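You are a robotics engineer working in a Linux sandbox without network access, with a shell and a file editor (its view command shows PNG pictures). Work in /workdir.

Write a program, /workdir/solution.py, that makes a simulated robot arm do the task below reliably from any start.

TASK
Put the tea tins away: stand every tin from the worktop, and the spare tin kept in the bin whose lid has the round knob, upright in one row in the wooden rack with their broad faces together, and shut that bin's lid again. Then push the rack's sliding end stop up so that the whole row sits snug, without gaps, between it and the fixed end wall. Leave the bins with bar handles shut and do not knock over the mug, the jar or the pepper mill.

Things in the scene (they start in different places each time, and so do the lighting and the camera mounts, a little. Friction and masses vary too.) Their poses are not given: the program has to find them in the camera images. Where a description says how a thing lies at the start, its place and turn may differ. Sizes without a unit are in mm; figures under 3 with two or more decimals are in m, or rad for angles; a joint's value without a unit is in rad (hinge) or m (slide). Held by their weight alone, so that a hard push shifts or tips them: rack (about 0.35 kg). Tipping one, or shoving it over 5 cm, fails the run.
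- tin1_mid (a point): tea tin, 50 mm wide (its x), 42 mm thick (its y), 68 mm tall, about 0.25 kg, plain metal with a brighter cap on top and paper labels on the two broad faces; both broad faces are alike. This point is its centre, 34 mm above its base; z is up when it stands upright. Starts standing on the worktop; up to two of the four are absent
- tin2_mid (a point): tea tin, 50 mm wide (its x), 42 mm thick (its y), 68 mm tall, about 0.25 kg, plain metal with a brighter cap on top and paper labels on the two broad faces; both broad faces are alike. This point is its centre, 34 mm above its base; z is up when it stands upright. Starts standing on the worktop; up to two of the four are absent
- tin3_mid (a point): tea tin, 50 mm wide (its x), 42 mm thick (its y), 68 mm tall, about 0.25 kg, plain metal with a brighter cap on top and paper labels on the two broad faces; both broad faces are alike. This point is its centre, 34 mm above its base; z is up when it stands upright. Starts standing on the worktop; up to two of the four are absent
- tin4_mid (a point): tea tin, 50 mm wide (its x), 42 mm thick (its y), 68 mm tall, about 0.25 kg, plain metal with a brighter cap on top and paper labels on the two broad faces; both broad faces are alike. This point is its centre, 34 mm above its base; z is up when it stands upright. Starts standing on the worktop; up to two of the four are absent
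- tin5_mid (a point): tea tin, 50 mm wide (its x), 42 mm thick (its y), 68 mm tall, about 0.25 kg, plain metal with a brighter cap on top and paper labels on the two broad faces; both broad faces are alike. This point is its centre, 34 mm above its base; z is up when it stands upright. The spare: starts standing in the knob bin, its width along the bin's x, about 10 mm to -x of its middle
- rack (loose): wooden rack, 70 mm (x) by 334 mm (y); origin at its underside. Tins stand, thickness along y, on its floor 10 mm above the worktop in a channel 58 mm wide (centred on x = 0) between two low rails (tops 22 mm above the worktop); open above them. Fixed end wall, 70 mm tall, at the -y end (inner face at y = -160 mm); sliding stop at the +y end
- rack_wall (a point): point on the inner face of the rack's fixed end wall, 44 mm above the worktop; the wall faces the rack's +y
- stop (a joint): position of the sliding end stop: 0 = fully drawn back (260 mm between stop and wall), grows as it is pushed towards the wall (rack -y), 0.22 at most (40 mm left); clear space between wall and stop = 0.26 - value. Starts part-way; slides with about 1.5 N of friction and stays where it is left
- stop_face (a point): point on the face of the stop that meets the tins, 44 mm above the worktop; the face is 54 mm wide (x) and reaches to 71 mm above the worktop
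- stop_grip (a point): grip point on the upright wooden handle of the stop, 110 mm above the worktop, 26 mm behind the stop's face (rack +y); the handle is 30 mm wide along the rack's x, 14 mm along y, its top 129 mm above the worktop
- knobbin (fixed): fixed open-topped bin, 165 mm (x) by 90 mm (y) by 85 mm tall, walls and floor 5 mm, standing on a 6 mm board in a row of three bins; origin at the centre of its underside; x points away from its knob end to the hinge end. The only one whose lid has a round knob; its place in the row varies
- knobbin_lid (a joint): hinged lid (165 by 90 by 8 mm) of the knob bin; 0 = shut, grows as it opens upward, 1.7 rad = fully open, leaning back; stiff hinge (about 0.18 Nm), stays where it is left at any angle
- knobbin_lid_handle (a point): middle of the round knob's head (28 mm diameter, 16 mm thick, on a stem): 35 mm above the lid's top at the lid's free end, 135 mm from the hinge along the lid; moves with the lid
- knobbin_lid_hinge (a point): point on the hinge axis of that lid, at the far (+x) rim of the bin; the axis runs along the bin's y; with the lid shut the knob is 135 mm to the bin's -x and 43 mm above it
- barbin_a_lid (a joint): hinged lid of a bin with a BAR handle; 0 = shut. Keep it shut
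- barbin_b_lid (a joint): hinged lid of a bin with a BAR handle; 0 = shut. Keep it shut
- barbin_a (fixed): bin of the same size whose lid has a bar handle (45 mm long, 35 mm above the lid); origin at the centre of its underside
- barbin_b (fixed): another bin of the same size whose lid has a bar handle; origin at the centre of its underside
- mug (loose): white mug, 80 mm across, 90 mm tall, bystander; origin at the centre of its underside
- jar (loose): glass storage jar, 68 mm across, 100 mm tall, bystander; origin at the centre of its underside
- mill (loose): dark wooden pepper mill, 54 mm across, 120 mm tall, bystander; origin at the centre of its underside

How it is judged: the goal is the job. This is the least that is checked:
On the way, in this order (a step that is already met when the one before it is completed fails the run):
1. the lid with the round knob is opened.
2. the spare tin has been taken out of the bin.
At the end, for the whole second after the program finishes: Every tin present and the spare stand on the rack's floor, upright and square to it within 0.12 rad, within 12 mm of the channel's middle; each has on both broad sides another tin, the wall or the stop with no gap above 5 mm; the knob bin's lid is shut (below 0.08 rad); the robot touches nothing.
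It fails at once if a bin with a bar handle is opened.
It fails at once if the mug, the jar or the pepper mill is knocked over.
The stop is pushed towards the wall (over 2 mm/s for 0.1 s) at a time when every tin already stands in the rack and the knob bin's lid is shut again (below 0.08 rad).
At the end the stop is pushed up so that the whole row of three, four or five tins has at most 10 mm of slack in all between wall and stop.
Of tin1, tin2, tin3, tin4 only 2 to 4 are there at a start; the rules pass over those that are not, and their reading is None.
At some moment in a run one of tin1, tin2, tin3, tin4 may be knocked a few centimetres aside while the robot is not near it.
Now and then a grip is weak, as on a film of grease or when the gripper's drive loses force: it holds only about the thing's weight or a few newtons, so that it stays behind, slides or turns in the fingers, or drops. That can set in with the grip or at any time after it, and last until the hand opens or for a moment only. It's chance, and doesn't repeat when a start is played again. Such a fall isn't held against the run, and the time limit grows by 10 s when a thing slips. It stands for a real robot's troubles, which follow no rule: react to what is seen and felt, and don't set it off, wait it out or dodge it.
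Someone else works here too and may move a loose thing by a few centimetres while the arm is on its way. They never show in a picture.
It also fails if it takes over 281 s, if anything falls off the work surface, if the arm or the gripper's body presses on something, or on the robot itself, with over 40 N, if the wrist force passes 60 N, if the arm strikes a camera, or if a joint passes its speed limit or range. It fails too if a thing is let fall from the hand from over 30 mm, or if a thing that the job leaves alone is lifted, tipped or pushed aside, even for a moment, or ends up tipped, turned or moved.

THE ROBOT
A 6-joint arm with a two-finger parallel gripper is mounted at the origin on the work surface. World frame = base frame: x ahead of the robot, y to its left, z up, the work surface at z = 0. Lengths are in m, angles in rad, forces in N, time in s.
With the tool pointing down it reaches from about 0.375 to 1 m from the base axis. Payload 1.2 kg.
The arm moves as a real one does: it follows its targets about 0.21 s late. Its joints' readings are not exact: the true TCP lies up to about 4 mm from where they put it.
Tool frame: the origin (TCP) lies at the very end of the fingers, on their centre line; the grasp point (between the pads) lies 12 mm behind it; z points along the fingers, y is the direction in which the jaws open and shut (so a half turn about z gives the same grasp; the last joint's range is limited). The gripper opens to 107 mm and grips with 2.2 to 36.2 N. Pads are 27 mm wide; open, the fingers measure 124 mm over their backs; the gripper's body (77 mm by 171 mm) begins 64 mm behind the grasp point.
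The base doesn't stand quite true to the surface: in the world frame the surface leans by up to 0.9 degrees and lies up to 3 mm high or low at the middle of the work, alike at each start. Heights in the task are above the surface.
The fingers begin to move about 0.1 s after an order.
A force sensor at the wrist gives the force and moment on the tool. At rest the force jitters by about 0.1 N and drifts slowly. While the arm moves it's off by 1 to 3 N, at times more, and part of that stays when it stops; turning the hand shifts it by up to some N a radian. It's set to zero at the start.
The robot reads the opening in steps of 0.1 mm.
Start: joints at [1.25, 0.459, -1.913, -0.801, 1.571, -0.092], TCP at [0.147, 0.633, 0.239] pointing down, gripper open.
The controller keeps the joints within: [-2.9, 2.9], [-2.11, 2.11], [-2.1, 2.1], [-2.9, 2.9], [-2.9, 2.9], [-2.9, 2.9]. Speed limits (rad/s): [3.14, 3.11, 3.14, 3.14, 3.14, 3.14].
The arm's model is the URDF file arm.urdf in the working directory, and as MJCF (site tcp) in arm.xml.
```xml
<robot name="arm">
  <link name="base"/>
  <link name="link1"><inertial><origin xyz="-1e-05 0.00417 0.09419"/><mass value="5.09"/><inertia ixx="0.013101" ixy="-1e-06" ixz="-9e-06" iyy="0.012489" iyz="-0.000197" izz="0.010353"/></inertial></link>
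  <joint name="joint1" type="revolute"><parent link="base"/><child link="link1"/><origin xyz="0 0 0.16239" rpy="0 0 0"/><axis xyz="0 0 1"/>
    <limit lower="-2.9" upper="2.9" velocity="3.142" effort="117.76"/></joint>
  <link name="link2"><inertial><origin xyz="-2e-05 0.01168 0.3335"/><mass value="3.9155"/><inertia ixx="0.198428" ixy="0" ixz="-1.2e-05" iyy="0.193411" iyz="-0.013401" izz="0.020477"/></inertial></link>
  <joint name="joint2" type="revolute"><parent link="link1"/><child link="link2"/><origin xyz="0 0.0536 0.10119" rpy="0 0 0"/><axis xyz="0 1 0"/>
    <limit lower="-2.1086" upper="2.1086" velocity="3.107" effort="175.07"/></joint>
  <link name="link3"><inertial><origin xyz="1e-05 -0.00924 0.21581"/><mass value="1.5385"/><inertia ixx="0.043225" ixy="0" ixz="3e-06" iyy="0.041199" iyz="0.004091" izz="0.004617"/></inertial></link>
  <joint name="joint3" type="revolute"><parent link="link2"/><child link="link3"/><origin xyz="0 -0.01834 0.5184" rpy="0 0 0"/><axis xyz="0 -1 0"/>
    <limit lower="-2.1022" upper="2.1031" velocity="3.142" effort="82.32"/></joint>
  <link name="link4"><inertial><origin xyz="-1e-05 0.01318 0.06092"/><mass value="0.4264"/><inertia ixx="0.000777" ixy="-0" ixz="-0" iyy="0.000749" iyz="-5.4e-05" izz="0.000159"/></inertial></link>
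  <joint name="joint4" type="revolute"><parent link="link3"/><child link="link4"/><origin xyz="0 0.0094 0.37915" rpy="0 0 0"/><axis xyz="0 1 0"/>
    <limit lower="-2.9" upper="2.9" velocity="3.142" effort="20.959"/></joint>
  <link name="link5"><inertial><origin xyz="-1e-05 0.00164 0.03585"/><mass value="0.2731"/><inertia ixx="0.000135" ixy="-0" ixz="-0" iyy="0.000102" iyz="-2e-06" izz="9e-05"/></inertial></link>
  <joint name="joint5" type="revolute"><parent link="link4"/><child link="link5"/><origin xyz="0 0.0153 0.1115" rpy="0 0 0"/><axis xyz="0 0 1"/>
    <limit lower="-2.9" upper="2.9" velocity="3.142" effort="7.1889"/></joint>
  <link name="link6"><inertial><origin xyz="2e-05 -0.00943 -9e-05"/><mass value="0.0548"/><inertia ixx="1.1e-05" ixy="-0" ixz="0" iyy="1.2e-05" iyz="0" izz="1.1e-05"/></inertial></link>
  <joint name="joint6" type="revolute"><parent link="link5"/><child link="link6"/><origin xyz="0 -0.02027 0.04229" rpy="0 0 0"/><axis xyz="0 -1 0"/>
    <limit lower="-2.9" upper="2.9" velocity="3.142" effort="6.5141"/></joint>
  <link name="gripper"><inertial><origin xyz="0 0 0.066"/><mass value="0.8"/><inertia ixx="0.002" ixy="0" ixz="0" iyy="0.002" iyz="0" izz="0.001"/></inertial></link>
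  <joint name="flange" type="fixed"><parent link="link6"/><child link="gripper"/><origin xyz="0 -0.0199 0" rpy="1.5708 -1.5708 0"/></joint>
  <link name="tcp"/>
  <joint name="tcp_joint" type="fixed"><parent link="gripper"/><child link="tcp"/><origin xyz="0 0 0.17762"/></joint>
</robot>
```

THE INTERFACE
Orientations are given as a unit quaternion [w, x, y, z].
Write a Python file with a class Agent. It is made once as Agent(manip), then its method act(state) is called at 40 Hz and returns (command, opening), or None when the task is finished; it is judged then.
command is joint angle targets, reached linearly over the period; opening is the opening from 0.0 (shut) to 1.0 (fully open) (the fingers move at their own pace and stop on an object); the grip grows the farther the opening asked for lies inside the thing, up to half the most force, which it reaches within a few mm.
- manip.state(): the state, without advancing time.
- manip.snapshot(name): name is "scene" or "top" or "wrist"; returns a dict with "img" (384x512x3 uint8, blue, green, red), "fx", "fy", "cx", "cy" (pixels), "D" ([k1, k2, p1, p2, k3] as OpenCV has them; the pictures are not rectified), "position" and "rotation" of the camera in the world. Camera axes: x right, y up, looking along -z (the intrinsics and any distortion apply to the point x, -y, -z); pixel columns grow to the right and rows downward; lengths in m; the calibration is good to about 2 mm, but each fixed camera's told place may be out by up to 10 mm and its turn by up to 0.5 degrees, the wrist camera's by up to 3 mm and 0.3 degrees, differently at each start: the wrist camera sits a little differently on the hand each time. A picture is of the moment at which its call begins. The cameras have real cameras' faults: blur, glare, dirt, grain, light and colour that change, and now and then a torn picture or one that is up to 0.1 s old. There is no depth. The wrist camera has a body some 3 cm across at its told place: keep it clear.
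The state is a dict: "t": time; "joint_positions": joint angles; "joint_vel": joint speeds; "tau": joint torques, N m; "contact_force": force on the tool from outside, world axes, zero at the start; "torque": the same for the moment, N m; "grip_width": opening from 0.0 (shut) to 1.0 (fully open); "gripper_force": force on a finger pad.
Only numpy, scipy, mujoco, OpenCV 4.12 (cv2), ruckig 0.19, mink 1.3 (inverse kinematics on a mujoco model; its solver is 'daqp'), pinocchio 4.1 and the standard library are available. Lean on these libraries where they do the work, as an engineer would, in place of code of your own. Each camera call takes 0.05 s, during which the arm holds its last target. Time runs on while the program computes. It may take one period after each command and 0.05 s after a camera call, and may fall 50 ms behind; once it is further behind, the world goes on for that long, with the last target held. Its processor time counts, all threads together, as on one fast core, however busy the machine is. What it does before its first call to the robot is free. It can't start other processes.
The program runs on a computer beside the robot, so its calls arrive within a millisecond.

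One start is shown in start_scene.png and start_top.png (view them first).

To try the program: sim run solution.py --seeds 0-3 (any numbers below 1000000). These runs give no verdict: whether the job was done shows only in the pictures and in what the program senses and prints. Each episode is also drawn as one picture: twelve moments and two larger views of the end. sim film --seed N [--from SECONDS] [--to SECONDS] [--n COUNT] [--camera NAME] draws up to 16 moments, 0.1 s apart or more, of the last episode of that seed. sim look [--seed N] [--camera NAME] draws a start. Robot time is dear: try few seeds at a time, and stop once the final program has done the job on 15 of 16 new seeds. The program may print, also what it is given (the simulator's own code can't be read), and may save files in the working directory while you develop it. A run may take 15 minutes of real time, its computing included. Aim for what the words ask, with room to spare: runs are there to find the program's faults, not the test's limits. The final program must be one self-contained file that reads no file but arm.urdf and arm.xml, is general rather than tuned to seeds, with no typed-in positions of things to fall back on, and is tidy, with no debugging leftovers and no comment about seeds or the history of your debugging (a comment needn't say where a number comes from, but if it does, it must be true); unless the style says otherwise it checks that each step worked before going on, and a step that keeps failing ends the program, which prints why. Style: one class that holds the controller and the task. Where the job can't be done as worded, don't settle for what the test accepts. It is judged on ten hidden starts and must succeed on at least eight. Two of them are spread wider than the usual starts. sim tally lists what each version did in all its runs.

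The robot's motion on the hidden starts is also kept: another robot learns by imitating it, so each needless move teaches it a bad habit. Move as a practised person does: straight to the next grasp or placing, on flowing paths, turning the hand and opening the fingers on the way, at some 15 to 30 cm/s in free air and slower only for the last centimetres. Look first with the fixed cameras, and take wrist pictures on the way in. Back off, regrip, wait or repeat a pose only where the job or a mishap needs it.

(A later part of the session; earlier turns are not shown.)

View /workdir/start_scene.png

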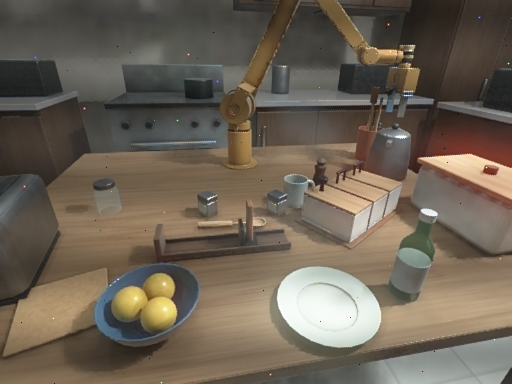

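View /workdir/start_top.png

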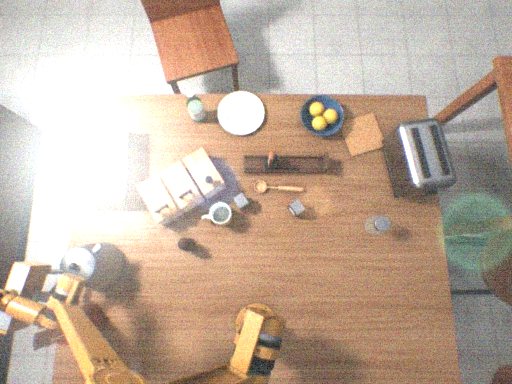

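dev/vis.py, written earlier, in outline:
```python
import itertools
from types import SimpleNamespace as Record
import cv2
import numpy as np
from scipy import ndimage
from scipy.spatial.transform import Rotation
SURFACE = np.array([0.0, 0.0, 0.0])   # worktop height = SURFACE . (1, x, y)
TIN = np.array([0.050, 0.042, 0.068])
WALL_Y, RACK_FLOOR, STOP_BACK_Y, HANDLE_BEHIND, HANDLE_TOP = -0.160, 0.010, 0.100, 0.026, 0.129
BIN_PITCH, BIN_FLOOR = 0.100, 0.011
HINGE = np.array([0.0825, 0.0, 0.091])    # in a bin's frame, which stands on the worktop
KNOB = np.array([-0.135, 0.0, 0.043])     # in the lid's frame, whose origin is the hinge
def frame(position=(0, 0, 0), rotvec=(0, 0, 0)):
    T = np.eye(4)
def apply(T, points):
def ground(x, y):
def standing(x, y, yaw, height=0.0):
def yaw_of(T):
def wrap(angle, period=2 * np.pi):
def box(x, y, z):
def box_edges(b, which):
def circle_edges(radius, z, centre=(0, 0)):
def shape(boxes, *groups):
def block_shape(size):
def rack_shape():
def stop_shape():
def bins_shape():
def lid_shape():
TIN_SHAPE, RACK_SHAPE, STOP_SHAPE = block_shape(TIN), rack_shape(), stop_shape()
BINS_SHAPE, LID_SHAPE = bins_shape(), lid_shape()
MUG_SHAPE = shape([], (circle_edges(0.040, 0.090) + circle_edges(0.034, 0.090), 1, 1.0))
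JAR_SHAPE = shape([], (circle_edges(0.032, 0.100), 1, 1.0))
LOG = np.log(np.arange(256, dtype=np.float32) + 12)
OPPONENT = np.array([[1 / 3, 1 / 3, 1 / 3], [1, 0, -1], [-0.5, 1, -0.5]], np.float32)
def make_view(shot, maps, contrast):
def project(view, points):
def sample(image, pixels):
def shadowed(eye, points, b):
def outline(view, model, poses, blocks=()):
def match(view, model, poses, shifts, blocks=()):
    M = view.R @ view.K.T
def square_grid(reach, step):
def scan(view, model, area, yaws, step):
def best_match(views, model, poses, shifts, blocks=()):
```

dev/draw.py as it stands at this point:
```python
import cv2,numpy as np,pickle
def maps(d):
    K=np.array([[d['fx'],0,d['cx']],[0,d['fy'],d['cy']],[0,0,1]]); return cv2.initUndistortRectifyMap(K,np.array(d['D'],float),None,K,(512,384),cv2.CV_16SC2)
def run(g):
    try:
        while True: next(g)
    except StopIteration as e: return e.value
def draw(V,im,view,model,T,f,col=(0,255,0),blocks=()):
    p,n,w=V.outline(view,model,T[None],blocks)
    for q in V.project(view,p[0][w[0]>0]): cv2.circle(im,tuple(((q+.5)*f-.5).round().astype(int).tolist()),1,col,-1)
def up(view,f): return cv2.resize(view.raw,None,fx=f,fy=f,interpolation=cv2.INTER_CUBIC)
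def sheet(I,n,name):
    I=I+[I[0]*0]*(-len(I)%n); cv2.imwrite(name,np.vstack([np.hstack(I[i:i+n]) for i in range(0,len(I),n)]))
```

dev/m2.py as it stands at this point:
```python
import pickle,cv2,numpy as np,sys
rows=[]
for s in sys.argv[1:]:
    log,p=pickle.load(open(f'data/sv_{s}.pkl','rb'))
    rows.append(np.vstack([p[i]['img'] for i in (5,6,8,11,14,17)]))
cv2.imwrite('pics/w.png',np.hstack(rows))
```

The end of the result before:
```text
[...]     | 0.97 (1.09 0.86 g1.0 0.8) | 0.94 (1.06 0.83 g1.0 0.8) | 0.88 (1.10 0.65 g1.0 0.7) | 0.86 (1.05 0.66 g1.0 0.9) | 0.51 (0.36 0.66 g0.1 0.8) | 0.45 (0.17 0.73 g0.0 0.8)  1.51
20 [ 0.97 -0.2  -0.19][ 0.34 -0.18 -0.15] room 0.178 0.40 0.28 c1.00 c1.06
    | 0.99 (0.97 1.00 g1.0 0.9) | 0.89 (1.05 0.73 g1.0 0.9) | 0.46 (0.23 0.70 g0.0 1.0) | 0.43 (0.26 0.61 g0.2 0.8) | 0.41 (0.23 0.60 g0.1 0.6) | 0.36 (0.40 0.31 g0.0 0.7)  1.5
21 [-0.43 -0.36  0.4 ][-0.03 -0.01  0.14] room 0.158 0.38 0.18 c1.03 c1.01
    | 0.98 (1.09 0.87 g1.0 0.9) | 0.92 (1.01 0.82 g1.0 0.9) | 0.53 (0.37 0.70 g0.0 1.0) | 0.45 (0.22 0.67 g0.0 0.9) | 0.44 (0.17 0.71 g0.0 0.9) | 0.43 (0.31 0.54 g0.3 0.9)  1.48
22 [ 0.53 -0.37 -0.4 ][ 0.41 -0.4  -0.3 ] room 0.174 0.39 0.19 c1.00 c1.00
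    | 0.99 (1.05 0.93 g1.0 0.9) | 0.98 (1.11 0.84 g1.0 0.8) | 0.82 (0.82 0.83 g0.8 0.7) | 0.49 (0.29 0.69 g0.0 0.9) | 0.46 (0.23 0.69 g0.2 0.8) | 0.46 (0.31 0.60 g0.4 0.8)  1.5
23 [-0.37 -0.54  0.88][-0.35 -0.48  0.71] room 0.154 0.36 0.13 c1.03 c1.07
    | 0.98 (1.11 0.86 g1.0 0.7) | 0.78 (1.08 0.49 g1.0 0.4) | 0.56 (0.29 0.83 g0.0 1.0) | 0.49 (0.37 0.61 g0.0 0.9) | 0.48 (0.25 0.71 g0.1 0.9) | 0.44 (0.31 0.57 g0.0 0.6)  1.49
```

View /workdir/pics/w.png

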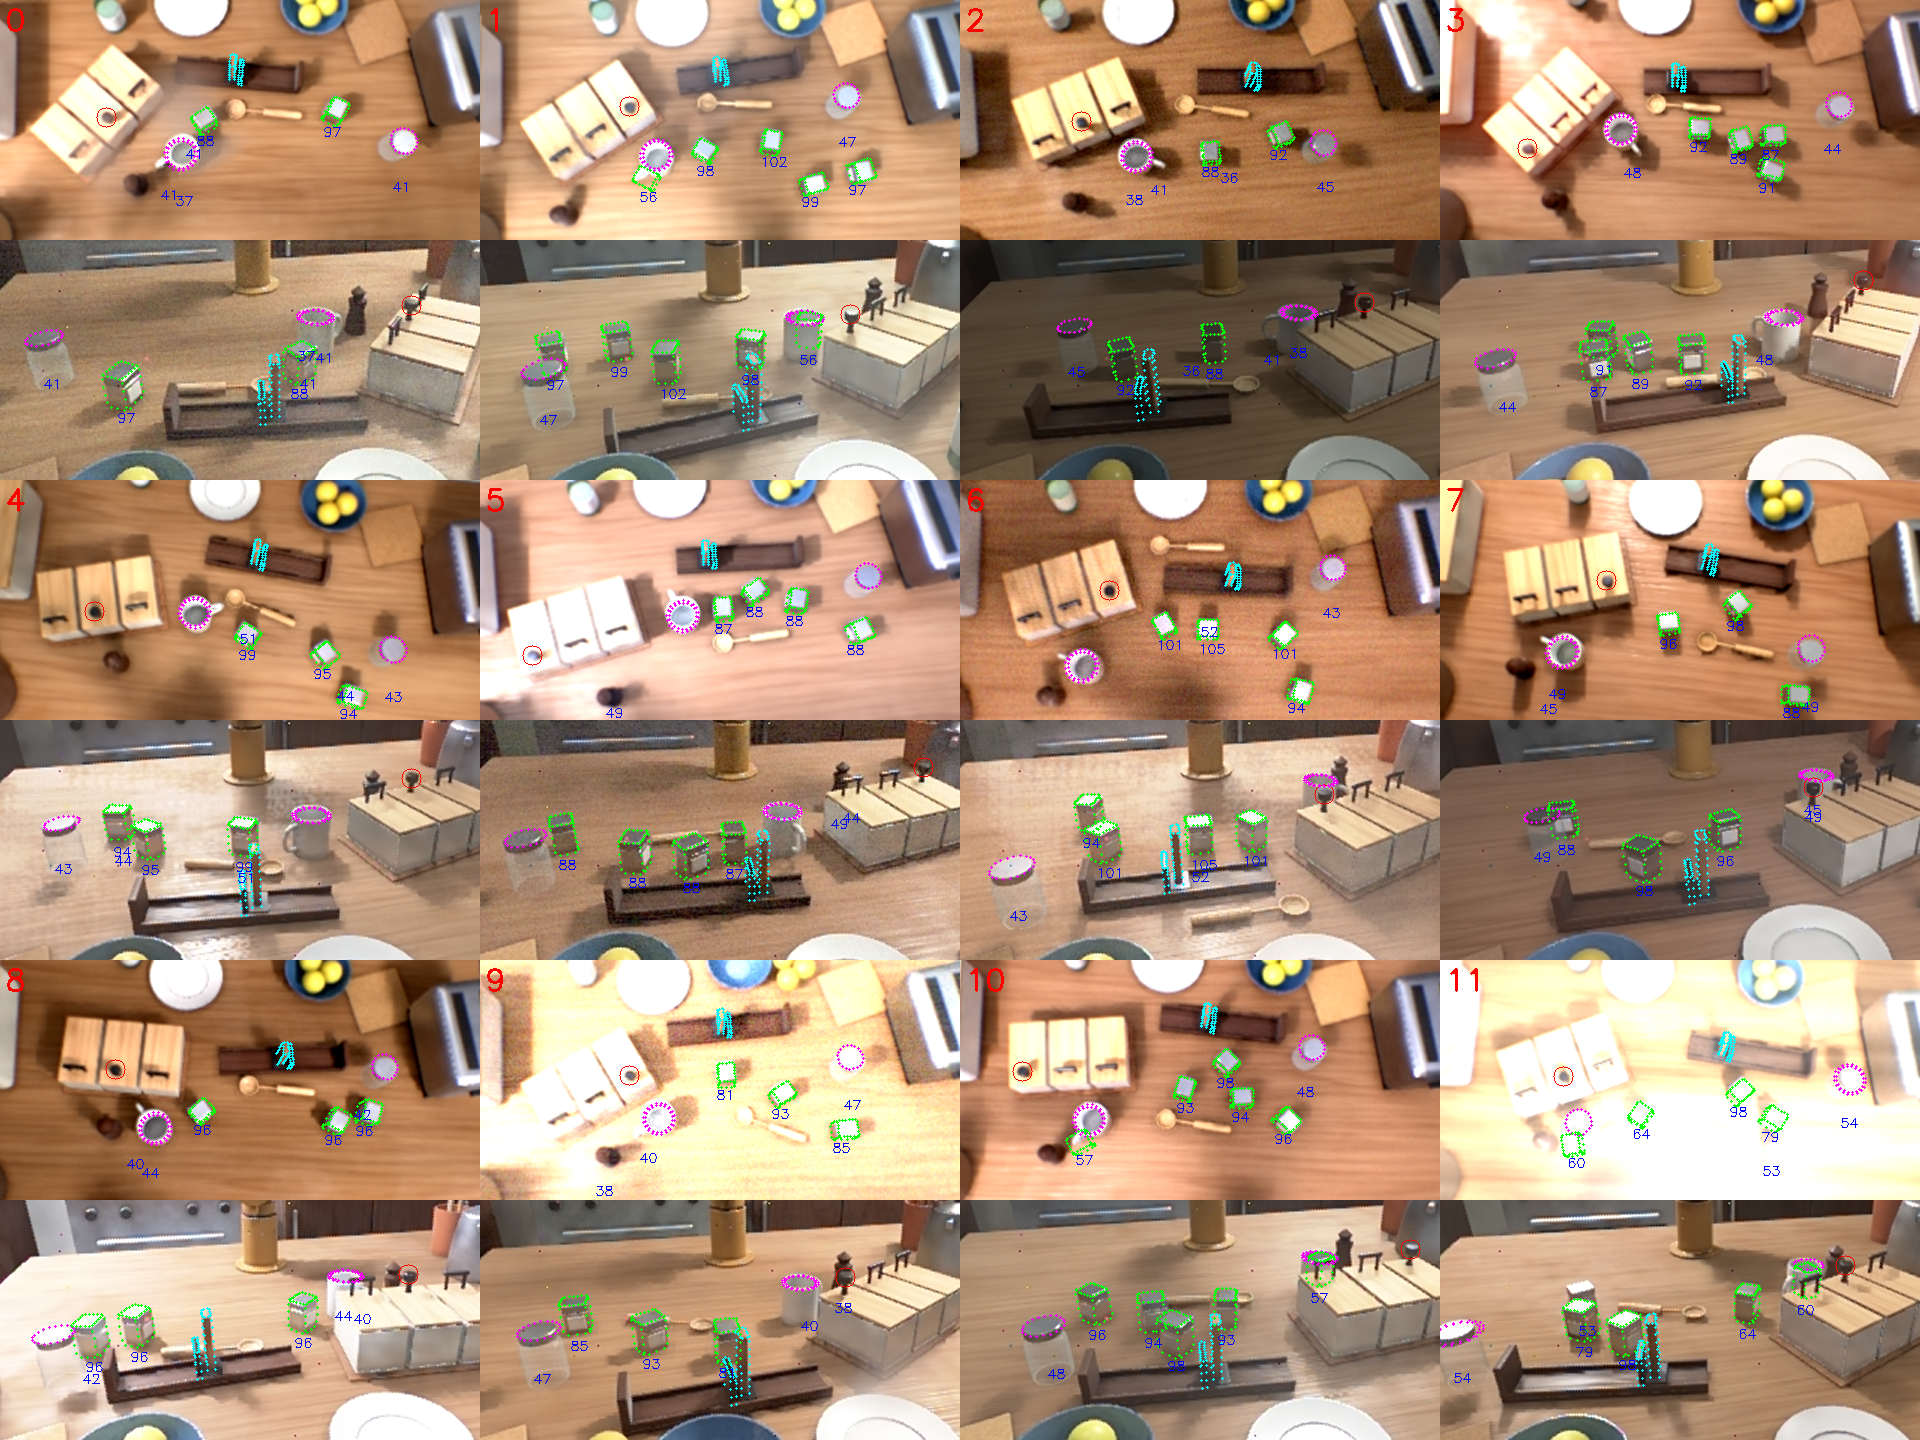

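```bash
cd /workdir; cat > dev/t6.py <<'E'
import sys,time,os; sys.path.insert(0,'dev')
import vis as V
from vis import *; from draw import *
import mujoco
M=mujoco.MjModel.from_xml_path('arm.xml');D=mujoco.MjData(M)
def fk(q):
    D.qpos[:]=q;mujoco.mj_kinematics(M,D);T=np.eye(4);T[:3,:3]=D.site_xmat[0].reshape(3,3);T[:3,3]=D.site_xpos[0];return T
def hand(w):
    E=[]
    for s in(-1,1):
        o,i=s*(w/2+.0085),s*(w/2)
        E+=[((.0135,o,-.05),(.0135,o,0)),((.0135,o,0),(.0135,s*(w/2+.002),0)),((.0135,o,0),(.0135,s*(w/2+.002),0)),((-.0135,i,-.03),(-.0135,i,0)),((-.0135,i,0),(.0135,i,0))]
    return shape([],(E,.003,1))
A=[];I=[]
for s in range(48):
    d=pickle.load(open(f'data/cap_{s}.pkl','rb')); w=d['wrist'][0]; v=make_view(w,maps(w),4); T=fk(d['st']['joint_positions']); A.append(v.raw)
    if s<4:
        im=up(v,4); draw(V,im,v,hand(.107),T,4); I.append(im[840:1480,200:1900])
cv2.imwrite('pics/w.png',np.vstack(I[:3]))
E
python dev/t6.py
```

View /workdir/pics/w.png

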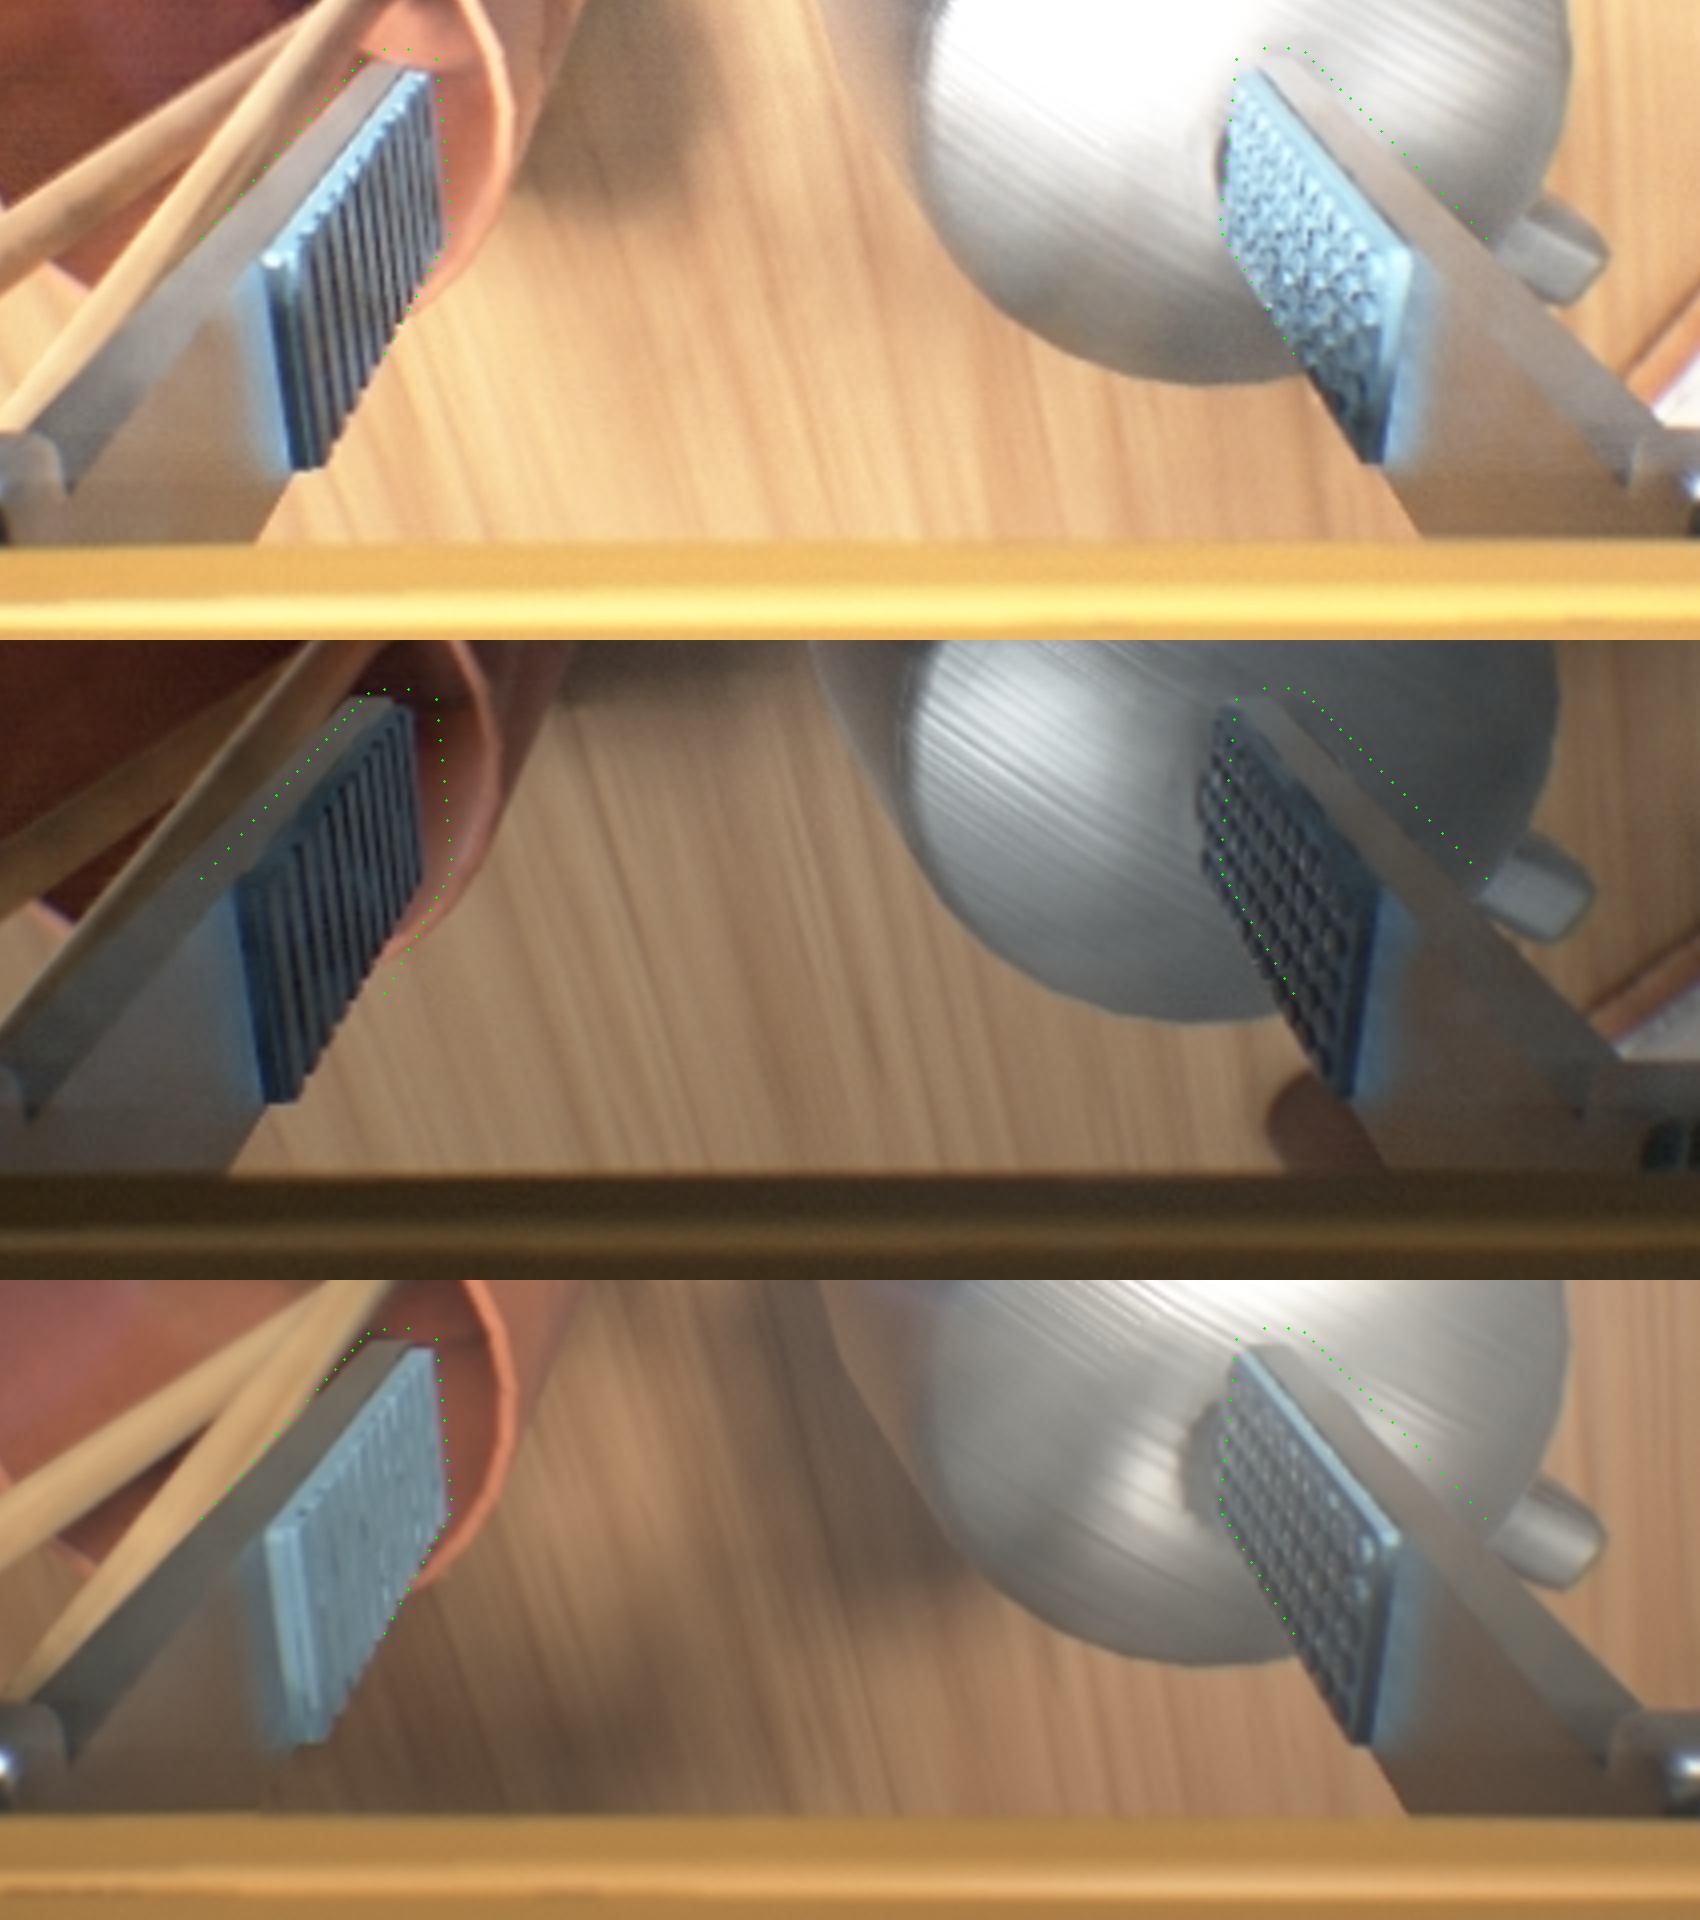

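```bash
cd /workdir; cat > dev/t7.py <<'E'
exec(open('dev/t6.py').read().split('def hand')[0])
from scipy.optimize import minimize
def hand(w,p):
    a,tip,L,t,fo,fa,bx=p; E=[]
    for s in(-1,1):
        i,b,o=s*(w/2),s*(w/2+t),s*(w/2+fo)
        E+=[((fa,o,-.06),(fa,o,0)),((fa,o,0),(fa,b,0)),((fa,o,0),(fa,b,0)),((-a,i,-L),(-a,i,-tip)),((-a,i,-tip),(a,i,-tip)),((a,b,-L),(a,b,-tip)),((a,b,-L),(-a,b,-L))]
    return shape([],(E,.003,1),([((bx,-.03,-.076),(bx,.03,-.076))],.004,1))
Vs=[]
for s in range(48):
    d=pickle.load(open(f'data/cap_{s}.pkl','rb')); w=d['wrist'][0]; v=make_view(w,maps(w),4); T=fk(d['st']['joint_positions']); Ti=np.linalg.inv(T); v.eye=apply(Ti,v.eye); v.R=Ti[:3,:3]@v.R; Vs.append(v)
p=np.array([.0125,.001,.04,.003,.008,.012,.0])
g=np.array(list(itertools.product(np.arange(-5,5.1,.7)*1e-3,repeat=3)))
best=max(np.arange(0,.04,.001),key=lambda b:np.mean([match(v,hand(.107,np.r_[p[:6],b]),[np.eye(4)],np.zeros((1,3))) for v in Vs])); print(best); p[6]=best
for it in range(5):
    m=hand(.107,p); S=[]
    for v in Vs:
        T,sc=best_match([v],m,[np.eye(4)],g); T=refine(v,m,T,(.003,.003,.003,0,0,0)); S.append(np.r_[T[:3,3],sc])
    S=np.array(S); print(p.round(4),S.mean(0).round(4),S.std(0).round(4),S[:,3].min()); S=S[:,:3]-S[:,:3].mean(0)
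    f=lambda x:-np.mean([match(v,m,[np.eye(4)],s[None]) for m in [hand(.107,x*1e-3)] for v,s in zip(Vs,S)])
    x=p*1e3
    for rep in range(2):
      for k in range(7):
        c=[x+np.eye(7)[k]*d for d in (np.arange(-2,2.1,.2) if k!=2 else np.arange(-4,4.1,.5))]; x=min(c,key=f)
    p=x*1e-3
print((S*1e3).round(1).T,np.linalg.norm(S,axis=1).max())
I=[]
for v,s in list(zip(Vs,S))[:3]:
    im=up(v,4); draw(V,im,v,hand(.107,p),frame(s),4); I.append(im[840:1480,200:1900])
cv2.imwrite('pics/w.png',np.vstack(I[:3]))
for s in(0,3,11):
    l,P=pickle.load(open(f'data/sv_{s}.pkl','rb'))
    for i in (2,3,4,5,8,11,17):
        w=P[i];v=make_view(w,maps(w),4); T=fk(w['st']['joint_positions']); Ti=np.linalg.inv(T); v.eye=apply(Ti,v.eye); v.R=Ti[:3,:3]@v.R
        m=hand(w['st']['grip_width']*.107,p);T,sc=best_match([v],m,[np.eye(4)],g); T=refine(v,m,T,(.003,.003,.003,0,0,0)); print(s,i,(T[:3,3]*1e3).round(1),sc)
E
OPENBLAS_NUM_THREADS=1 python dev/t7.py
```

View /workdir/pics/w.png

```text
0.004
[0.0125 0.001  0.04   0.003  0.008  0.012  0.004 ] [ 1.200e-03 -1.100e-03  1.000e-04  6.506e-01] [0.0014 0.0011 0.0016 0.0554] 0.4526020884513855
[0.0119 0.002  0.0435 0.0026 0.0054 0.013  0.0052] [-8.000e-04 -6.000e-04  1.000e-03  6.182e-01] [0.0019 0.0013 0.0023 0.0633] 0.4462112486362457
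[0.0109 0.003  0.0435 0.0026 0.0052 0.013  0.0052] [-0.0008 -0.0007  0.001   0.641 ] [0.0024 0.0015 0.0023 0.0653] 0.4943642020225525
[0.0105 0.0036 0.044  0.0026 0.0048 0.0128 0.0054] [-0.0011 -0.0008  0.0013  0.647 ] [0.0019 0.0015 0.0023 0.0606] 0.5007407069206238
[0.0117 0.001  0.0475 0.0044 0.0036 0.0128 0.0054] [-6.000e-04 -1.300e-03  7.000e-04  7.301e-01] [0.0015 0.0012 0.0018 0.0552] 0.5653146505355835
[[-1.7 -0.9 -2.4  0.2  0.9  1.8  0.3  0.1 -0.2 -0.3 -1.5 -1.9  1.2  0.2
  -1.   0.7 -1.3  1.4 -1.3 -0.4  0.6  1.1 -1.  -0.4  2.  -1.1 -1.8  0.4
   4.7 -1.8 -1.5  1.9  0.1  3.1 -1.7 -1.5  0.7 -1.  -1.2  1.4 -0.9  1.9
  -0.4  2.4 -1.9 -1.2  2.2  0.9]
 [ 0.9 -1.9  0.5  0.5  0.4  0.5  1.1 -0.6 -0.9  1.  -1.9  1.   0.1  1.8
   1.  -2.5 -0.4 -0.9  0.6 -1.5  0.3  0.4  0.9  0.5 -2.3 -1.5 -0.6  2.1
   1.3  0.7  0.3  2.4 -0.5  0.1 -0.8  0.8  1.4 -0.9  0.8  1.6 -2.2  0.2
  -0.5 -0.2 -2.8  0.   0.1 -0.2]
 [-0.8 -1.   0.6 -0.6  3.4  3.8 -2.7 -0.2 -1.1 -0.3  1.3  0.4 -1.8 -1.6
  -0.9 -1.6 -2.4 -0.8 -3.3 -0.6 -1.3 -0.2  1.3 -3.   3.5 -0.8 -1.7  1.4
  -2.1 -1.3  0.5  0.2 -0.6  1.2 -0.9  2.   1.6  2.7 -1.4  0.8  4.4 -1.5
   0.1 -0.2  0.4  0.5  0.2  4.2]] 0.005306843547242188
0 2 [-3.3 -0.3  1.3] 0.725373
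0 3 [-3.6 -0.5  1.5] 0.7586697
0 4 [-3.7 -0.7  1.5] 0.775077
0 5 [-3.7 -0.7  1.5] 0.77465326
0 8 [-5.9 -0.6  3.8] 0.6966555
0 11 [-4.7 -0.3  2.5] 0.66024333
0 17 [-6.1 -0.4  3.9] 0.7754374
3 2 [-2.3 -1.5  2.1] 0.74078804
3 3 [-2.3 -1.5  2.1] 0.8112583
3 4 [-2.4 -1.5  2. ] 0.77944756
3 5 [-2.4 -1.6  2.1] 0.76700926
3 8 [-3.1 -1.2  3.2] 0.7774263
3 11 [-3.4 -1.5  2.9] 0.75979507
3 17 [-3.7 -1.5  3.3] 0.79897445
11 2 [-4.4 -0.5  3.2] 0.6793202
11 3 [-3.4 -0.3  2. ] 0.7221566
11 4 [-4.2 -0.9  2.9] 0.71155643
11 5 [-4.2 -0.9  3.1] 0.7154671
11 8 [-6.6 -0.7  5.7] 0.68813354
11 11 [-5.2 -0.5  4.5] 0.7274883
11 17 [-6.9 -0.8  6.1] 0.7677106
/workdir/dev/vis.py:77: RuntimeWarning: invalid value encountered in divide
  tangents += [(b - a) / length] * n
```

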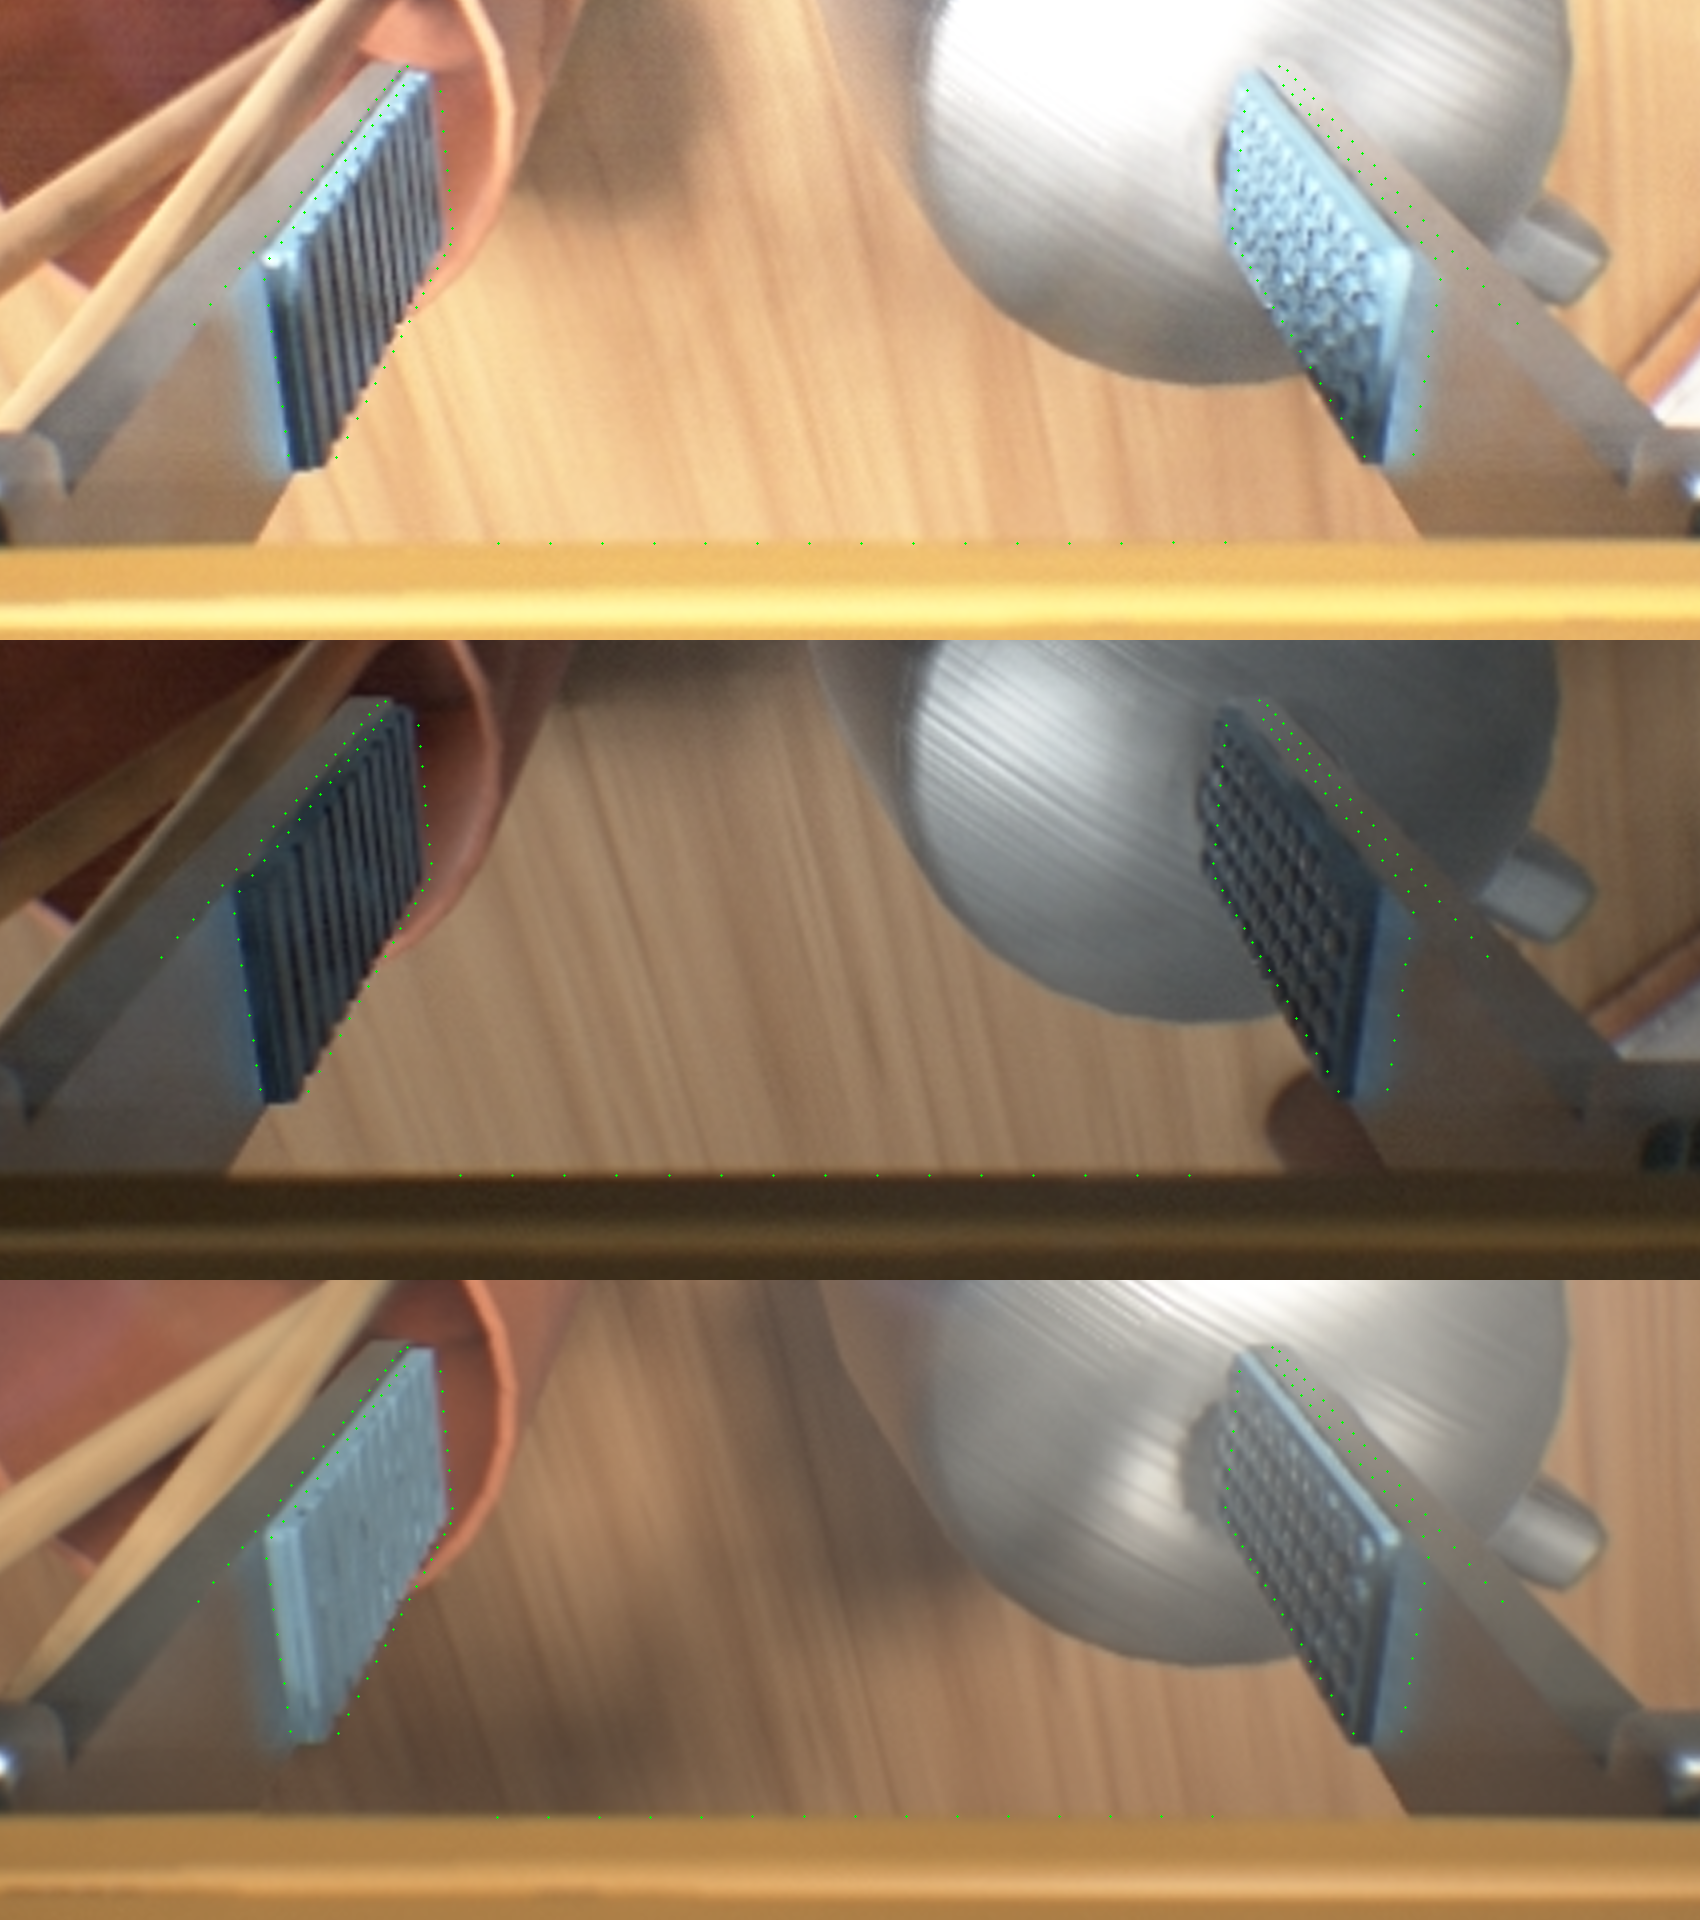

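```bash
cd /workdir; cat > dev/t7.py <<'E'
exec(open('dev/t6.py').read().split('def hand')[0])
def hand(w,p):
    a,tip,i0,fo,fa=p; E=[];F=[]
    for s in(-1,1):
        i,o=s*(w/2+i0),s*(w/2+fo)
        E+=[((fa,o,-.04),(fa,o,0)),((-a,i,-.04),(-a,i,-tip)),((-a,i,-tip),(a,i,-tip))]
        F+=[((fa,o,0),(fa,s*(w/2+.003),0))]
    return shape([],(E,.003,1),(F,.001,1))
def loc(w,st):
    v=make_view(w,maps(w),4); Ti=np.linalg.inv(fk(st['joint_positions'])); v.eye=apply(Ti,v.eye); v.R=Ti[:3,:3]@v.R; v.w=st['grip_width']*.107; return v
Vs=[]
for s in range(48):
    d=pickle.load(open(f'data/cap_{s}.pkl','rb')); Vs.append(loc(d['wrist'][0],d['st']))
g=np.array(list(itertools.product(np.arange(-5,5.1,.7)*1e-3,repeat=3)))
def fit(v,p):
    m=hand(v.w,p);T,sc=best_match([v],m,[np.eye(4)],g); T=refine(v,m,T,(.003,.003,.003,0,0,0),widths=(1.2,1,.8)); return np.r_[T[:3,3]*1e3,sc]
sv={s:[loc(P[i],P[i]['st']) for P in [pickle.load(open(f'data/sv_{s}.pkl','rb'))[1]] for i in (2,4,5,8,11,17)] for s in(0,3,11)}
for p in ([.0125,.0005,0,.0075,.0125],[.012,.0005,0.0003,.0075,.0125],[.012,.0005,0.0,.007,.0125],[.0125,.001,0.0003,.008,.0135]):
    S=np.array([fit(v,p) for v in Vs]); print(p,S.mean(0).round(2),S.std(0).round(2),S[:,3].min())
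    for s in sv: print(np.array([fit(v,p)[:3] for v in sv[s]]).round(1).T.tolist())
E
OPENBLAS_NUM_THREADS=1 python dev/t7.py
```

```text
[0.0125, 0.0005, 0, 0.0075, 0.0125] [ 1.21 -1.1  -0.26  0.73] [1.42 1.13 1.35 0.06] 0.5985525846481323
[[0.0, 0.3, 0.2, 0.9, 0.3, -0.3], [-0.4, -0.3, -0.2, -0.3, -0.1, 0.0], [-1.4, -2.3, -2.3, -3.9, -2.3, -1.6]]
[[1.4, 1.9, 1.9, 2.5, 2.4, 2.5], [-0.6, -0.9, -0.9, -1.4, -1.1, -1.3], [-1.0, -1.7, -1.6, -3.6, -3.1, -3.5]]
[[-0.6, -0.6, -0.6, -0.6, -0.7, -0.1], [0.0, -0.4, -0.4, -0.1, -0.1, -0.3], [0.6, 0.0, 0.3, -0.5, -0.1, -1.4]]
[0.012, 0.0005, 0.0003, 0.0075, 0.0125] [ 0.63 -0.96  0.85  0.7 ] [1.49 1.17 1.35 0.06] 0.5391145944595337
[[-1.6, 0.1, -0.0, 0.3, -0.9, -1.0], [-0.3, -0.5, -0.4, -0.4, -0.0, -0.1], [0.2, -1.5, -1.4, -2.3, -0.2, 0.1]]
[[0.8, 1.3, 1.2, 2.1, 1.9, 1.0], [-0.3, -0.7, -0.7, -1.6, -1.1, -1.3], [0.3, -0.5, -0.5, -2.5, -2.1, -0.2]]
[[-1.1, -1.0, -1.0, -1.5, -1.4, -1.1], [0.1, -0.4, -0.4, 0.0, 0.0, -0.2], [1.6, 1.0, 1.1, 1.6, 1.5, 0.8]]
[0.012, 0.0005, 0.0, 0.007, 0.0125] [ 1.05 -0.94 -0.13  0.69] [1.46 1.14 1.35 0.06] 0.5415816307067871
[[-1.1, 0.6, 0.5, 1.2, -0.4, -0.8], [-0.3, -0.5, -0.4, -0.4, -0.0, 0.1], [-0.8, -2.4, -2.3, -4.3, -1.4, -0.8]]
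[[1.3, 1.6, 1.6, 3.0, 2.5, 1.8], [-0.3, -0.6, -0.7, -1.7, -1.1, -1.3], [-0.8, -1.4, -1.4, -4.5, -3.4, -2.1]]
[[-0.8, -0.5, -0.5, 1.0, -0.8, -0.1], [0.2, -0.4, -0.4, -0.7, -0.0, -0.2], [0.8, -0.1, 0.2, -3.5, -0.1, -1.3]]
[0.0125, 0.001, 0.0003, 0.008, 0.0135] [ 0.11 -1.17  0.54  0.76] [1.39 1.14 1.36 0.07] 0.6218947768211365
[[-1.1, -0.9, -0.9, -0.8, -1.0, -1.8], [-0.3, -0.2, -0.2, -0.3, -0.1, 0.0], [-0.3, -1.2, -1.2, -2.1, -0.9, -0.2]]
[[0.4, 0.7, 0.6, 0.7, 0.9, 0.6], [-0.7, -0.9, -0.9, -1.3, -1.1, -1.3], [-0.5, -0.8, -0.8, -1.5, -1.9, -1.2]]
[[-1.8, -1.9, -1.9, -2.2, -2.2, -1.7], [-0.0, -0.4, -0.4, -0.1, -0.1, -0.3], [1.5, 1.0, 1.2, 1.3, 1.2, 0.2]]
```

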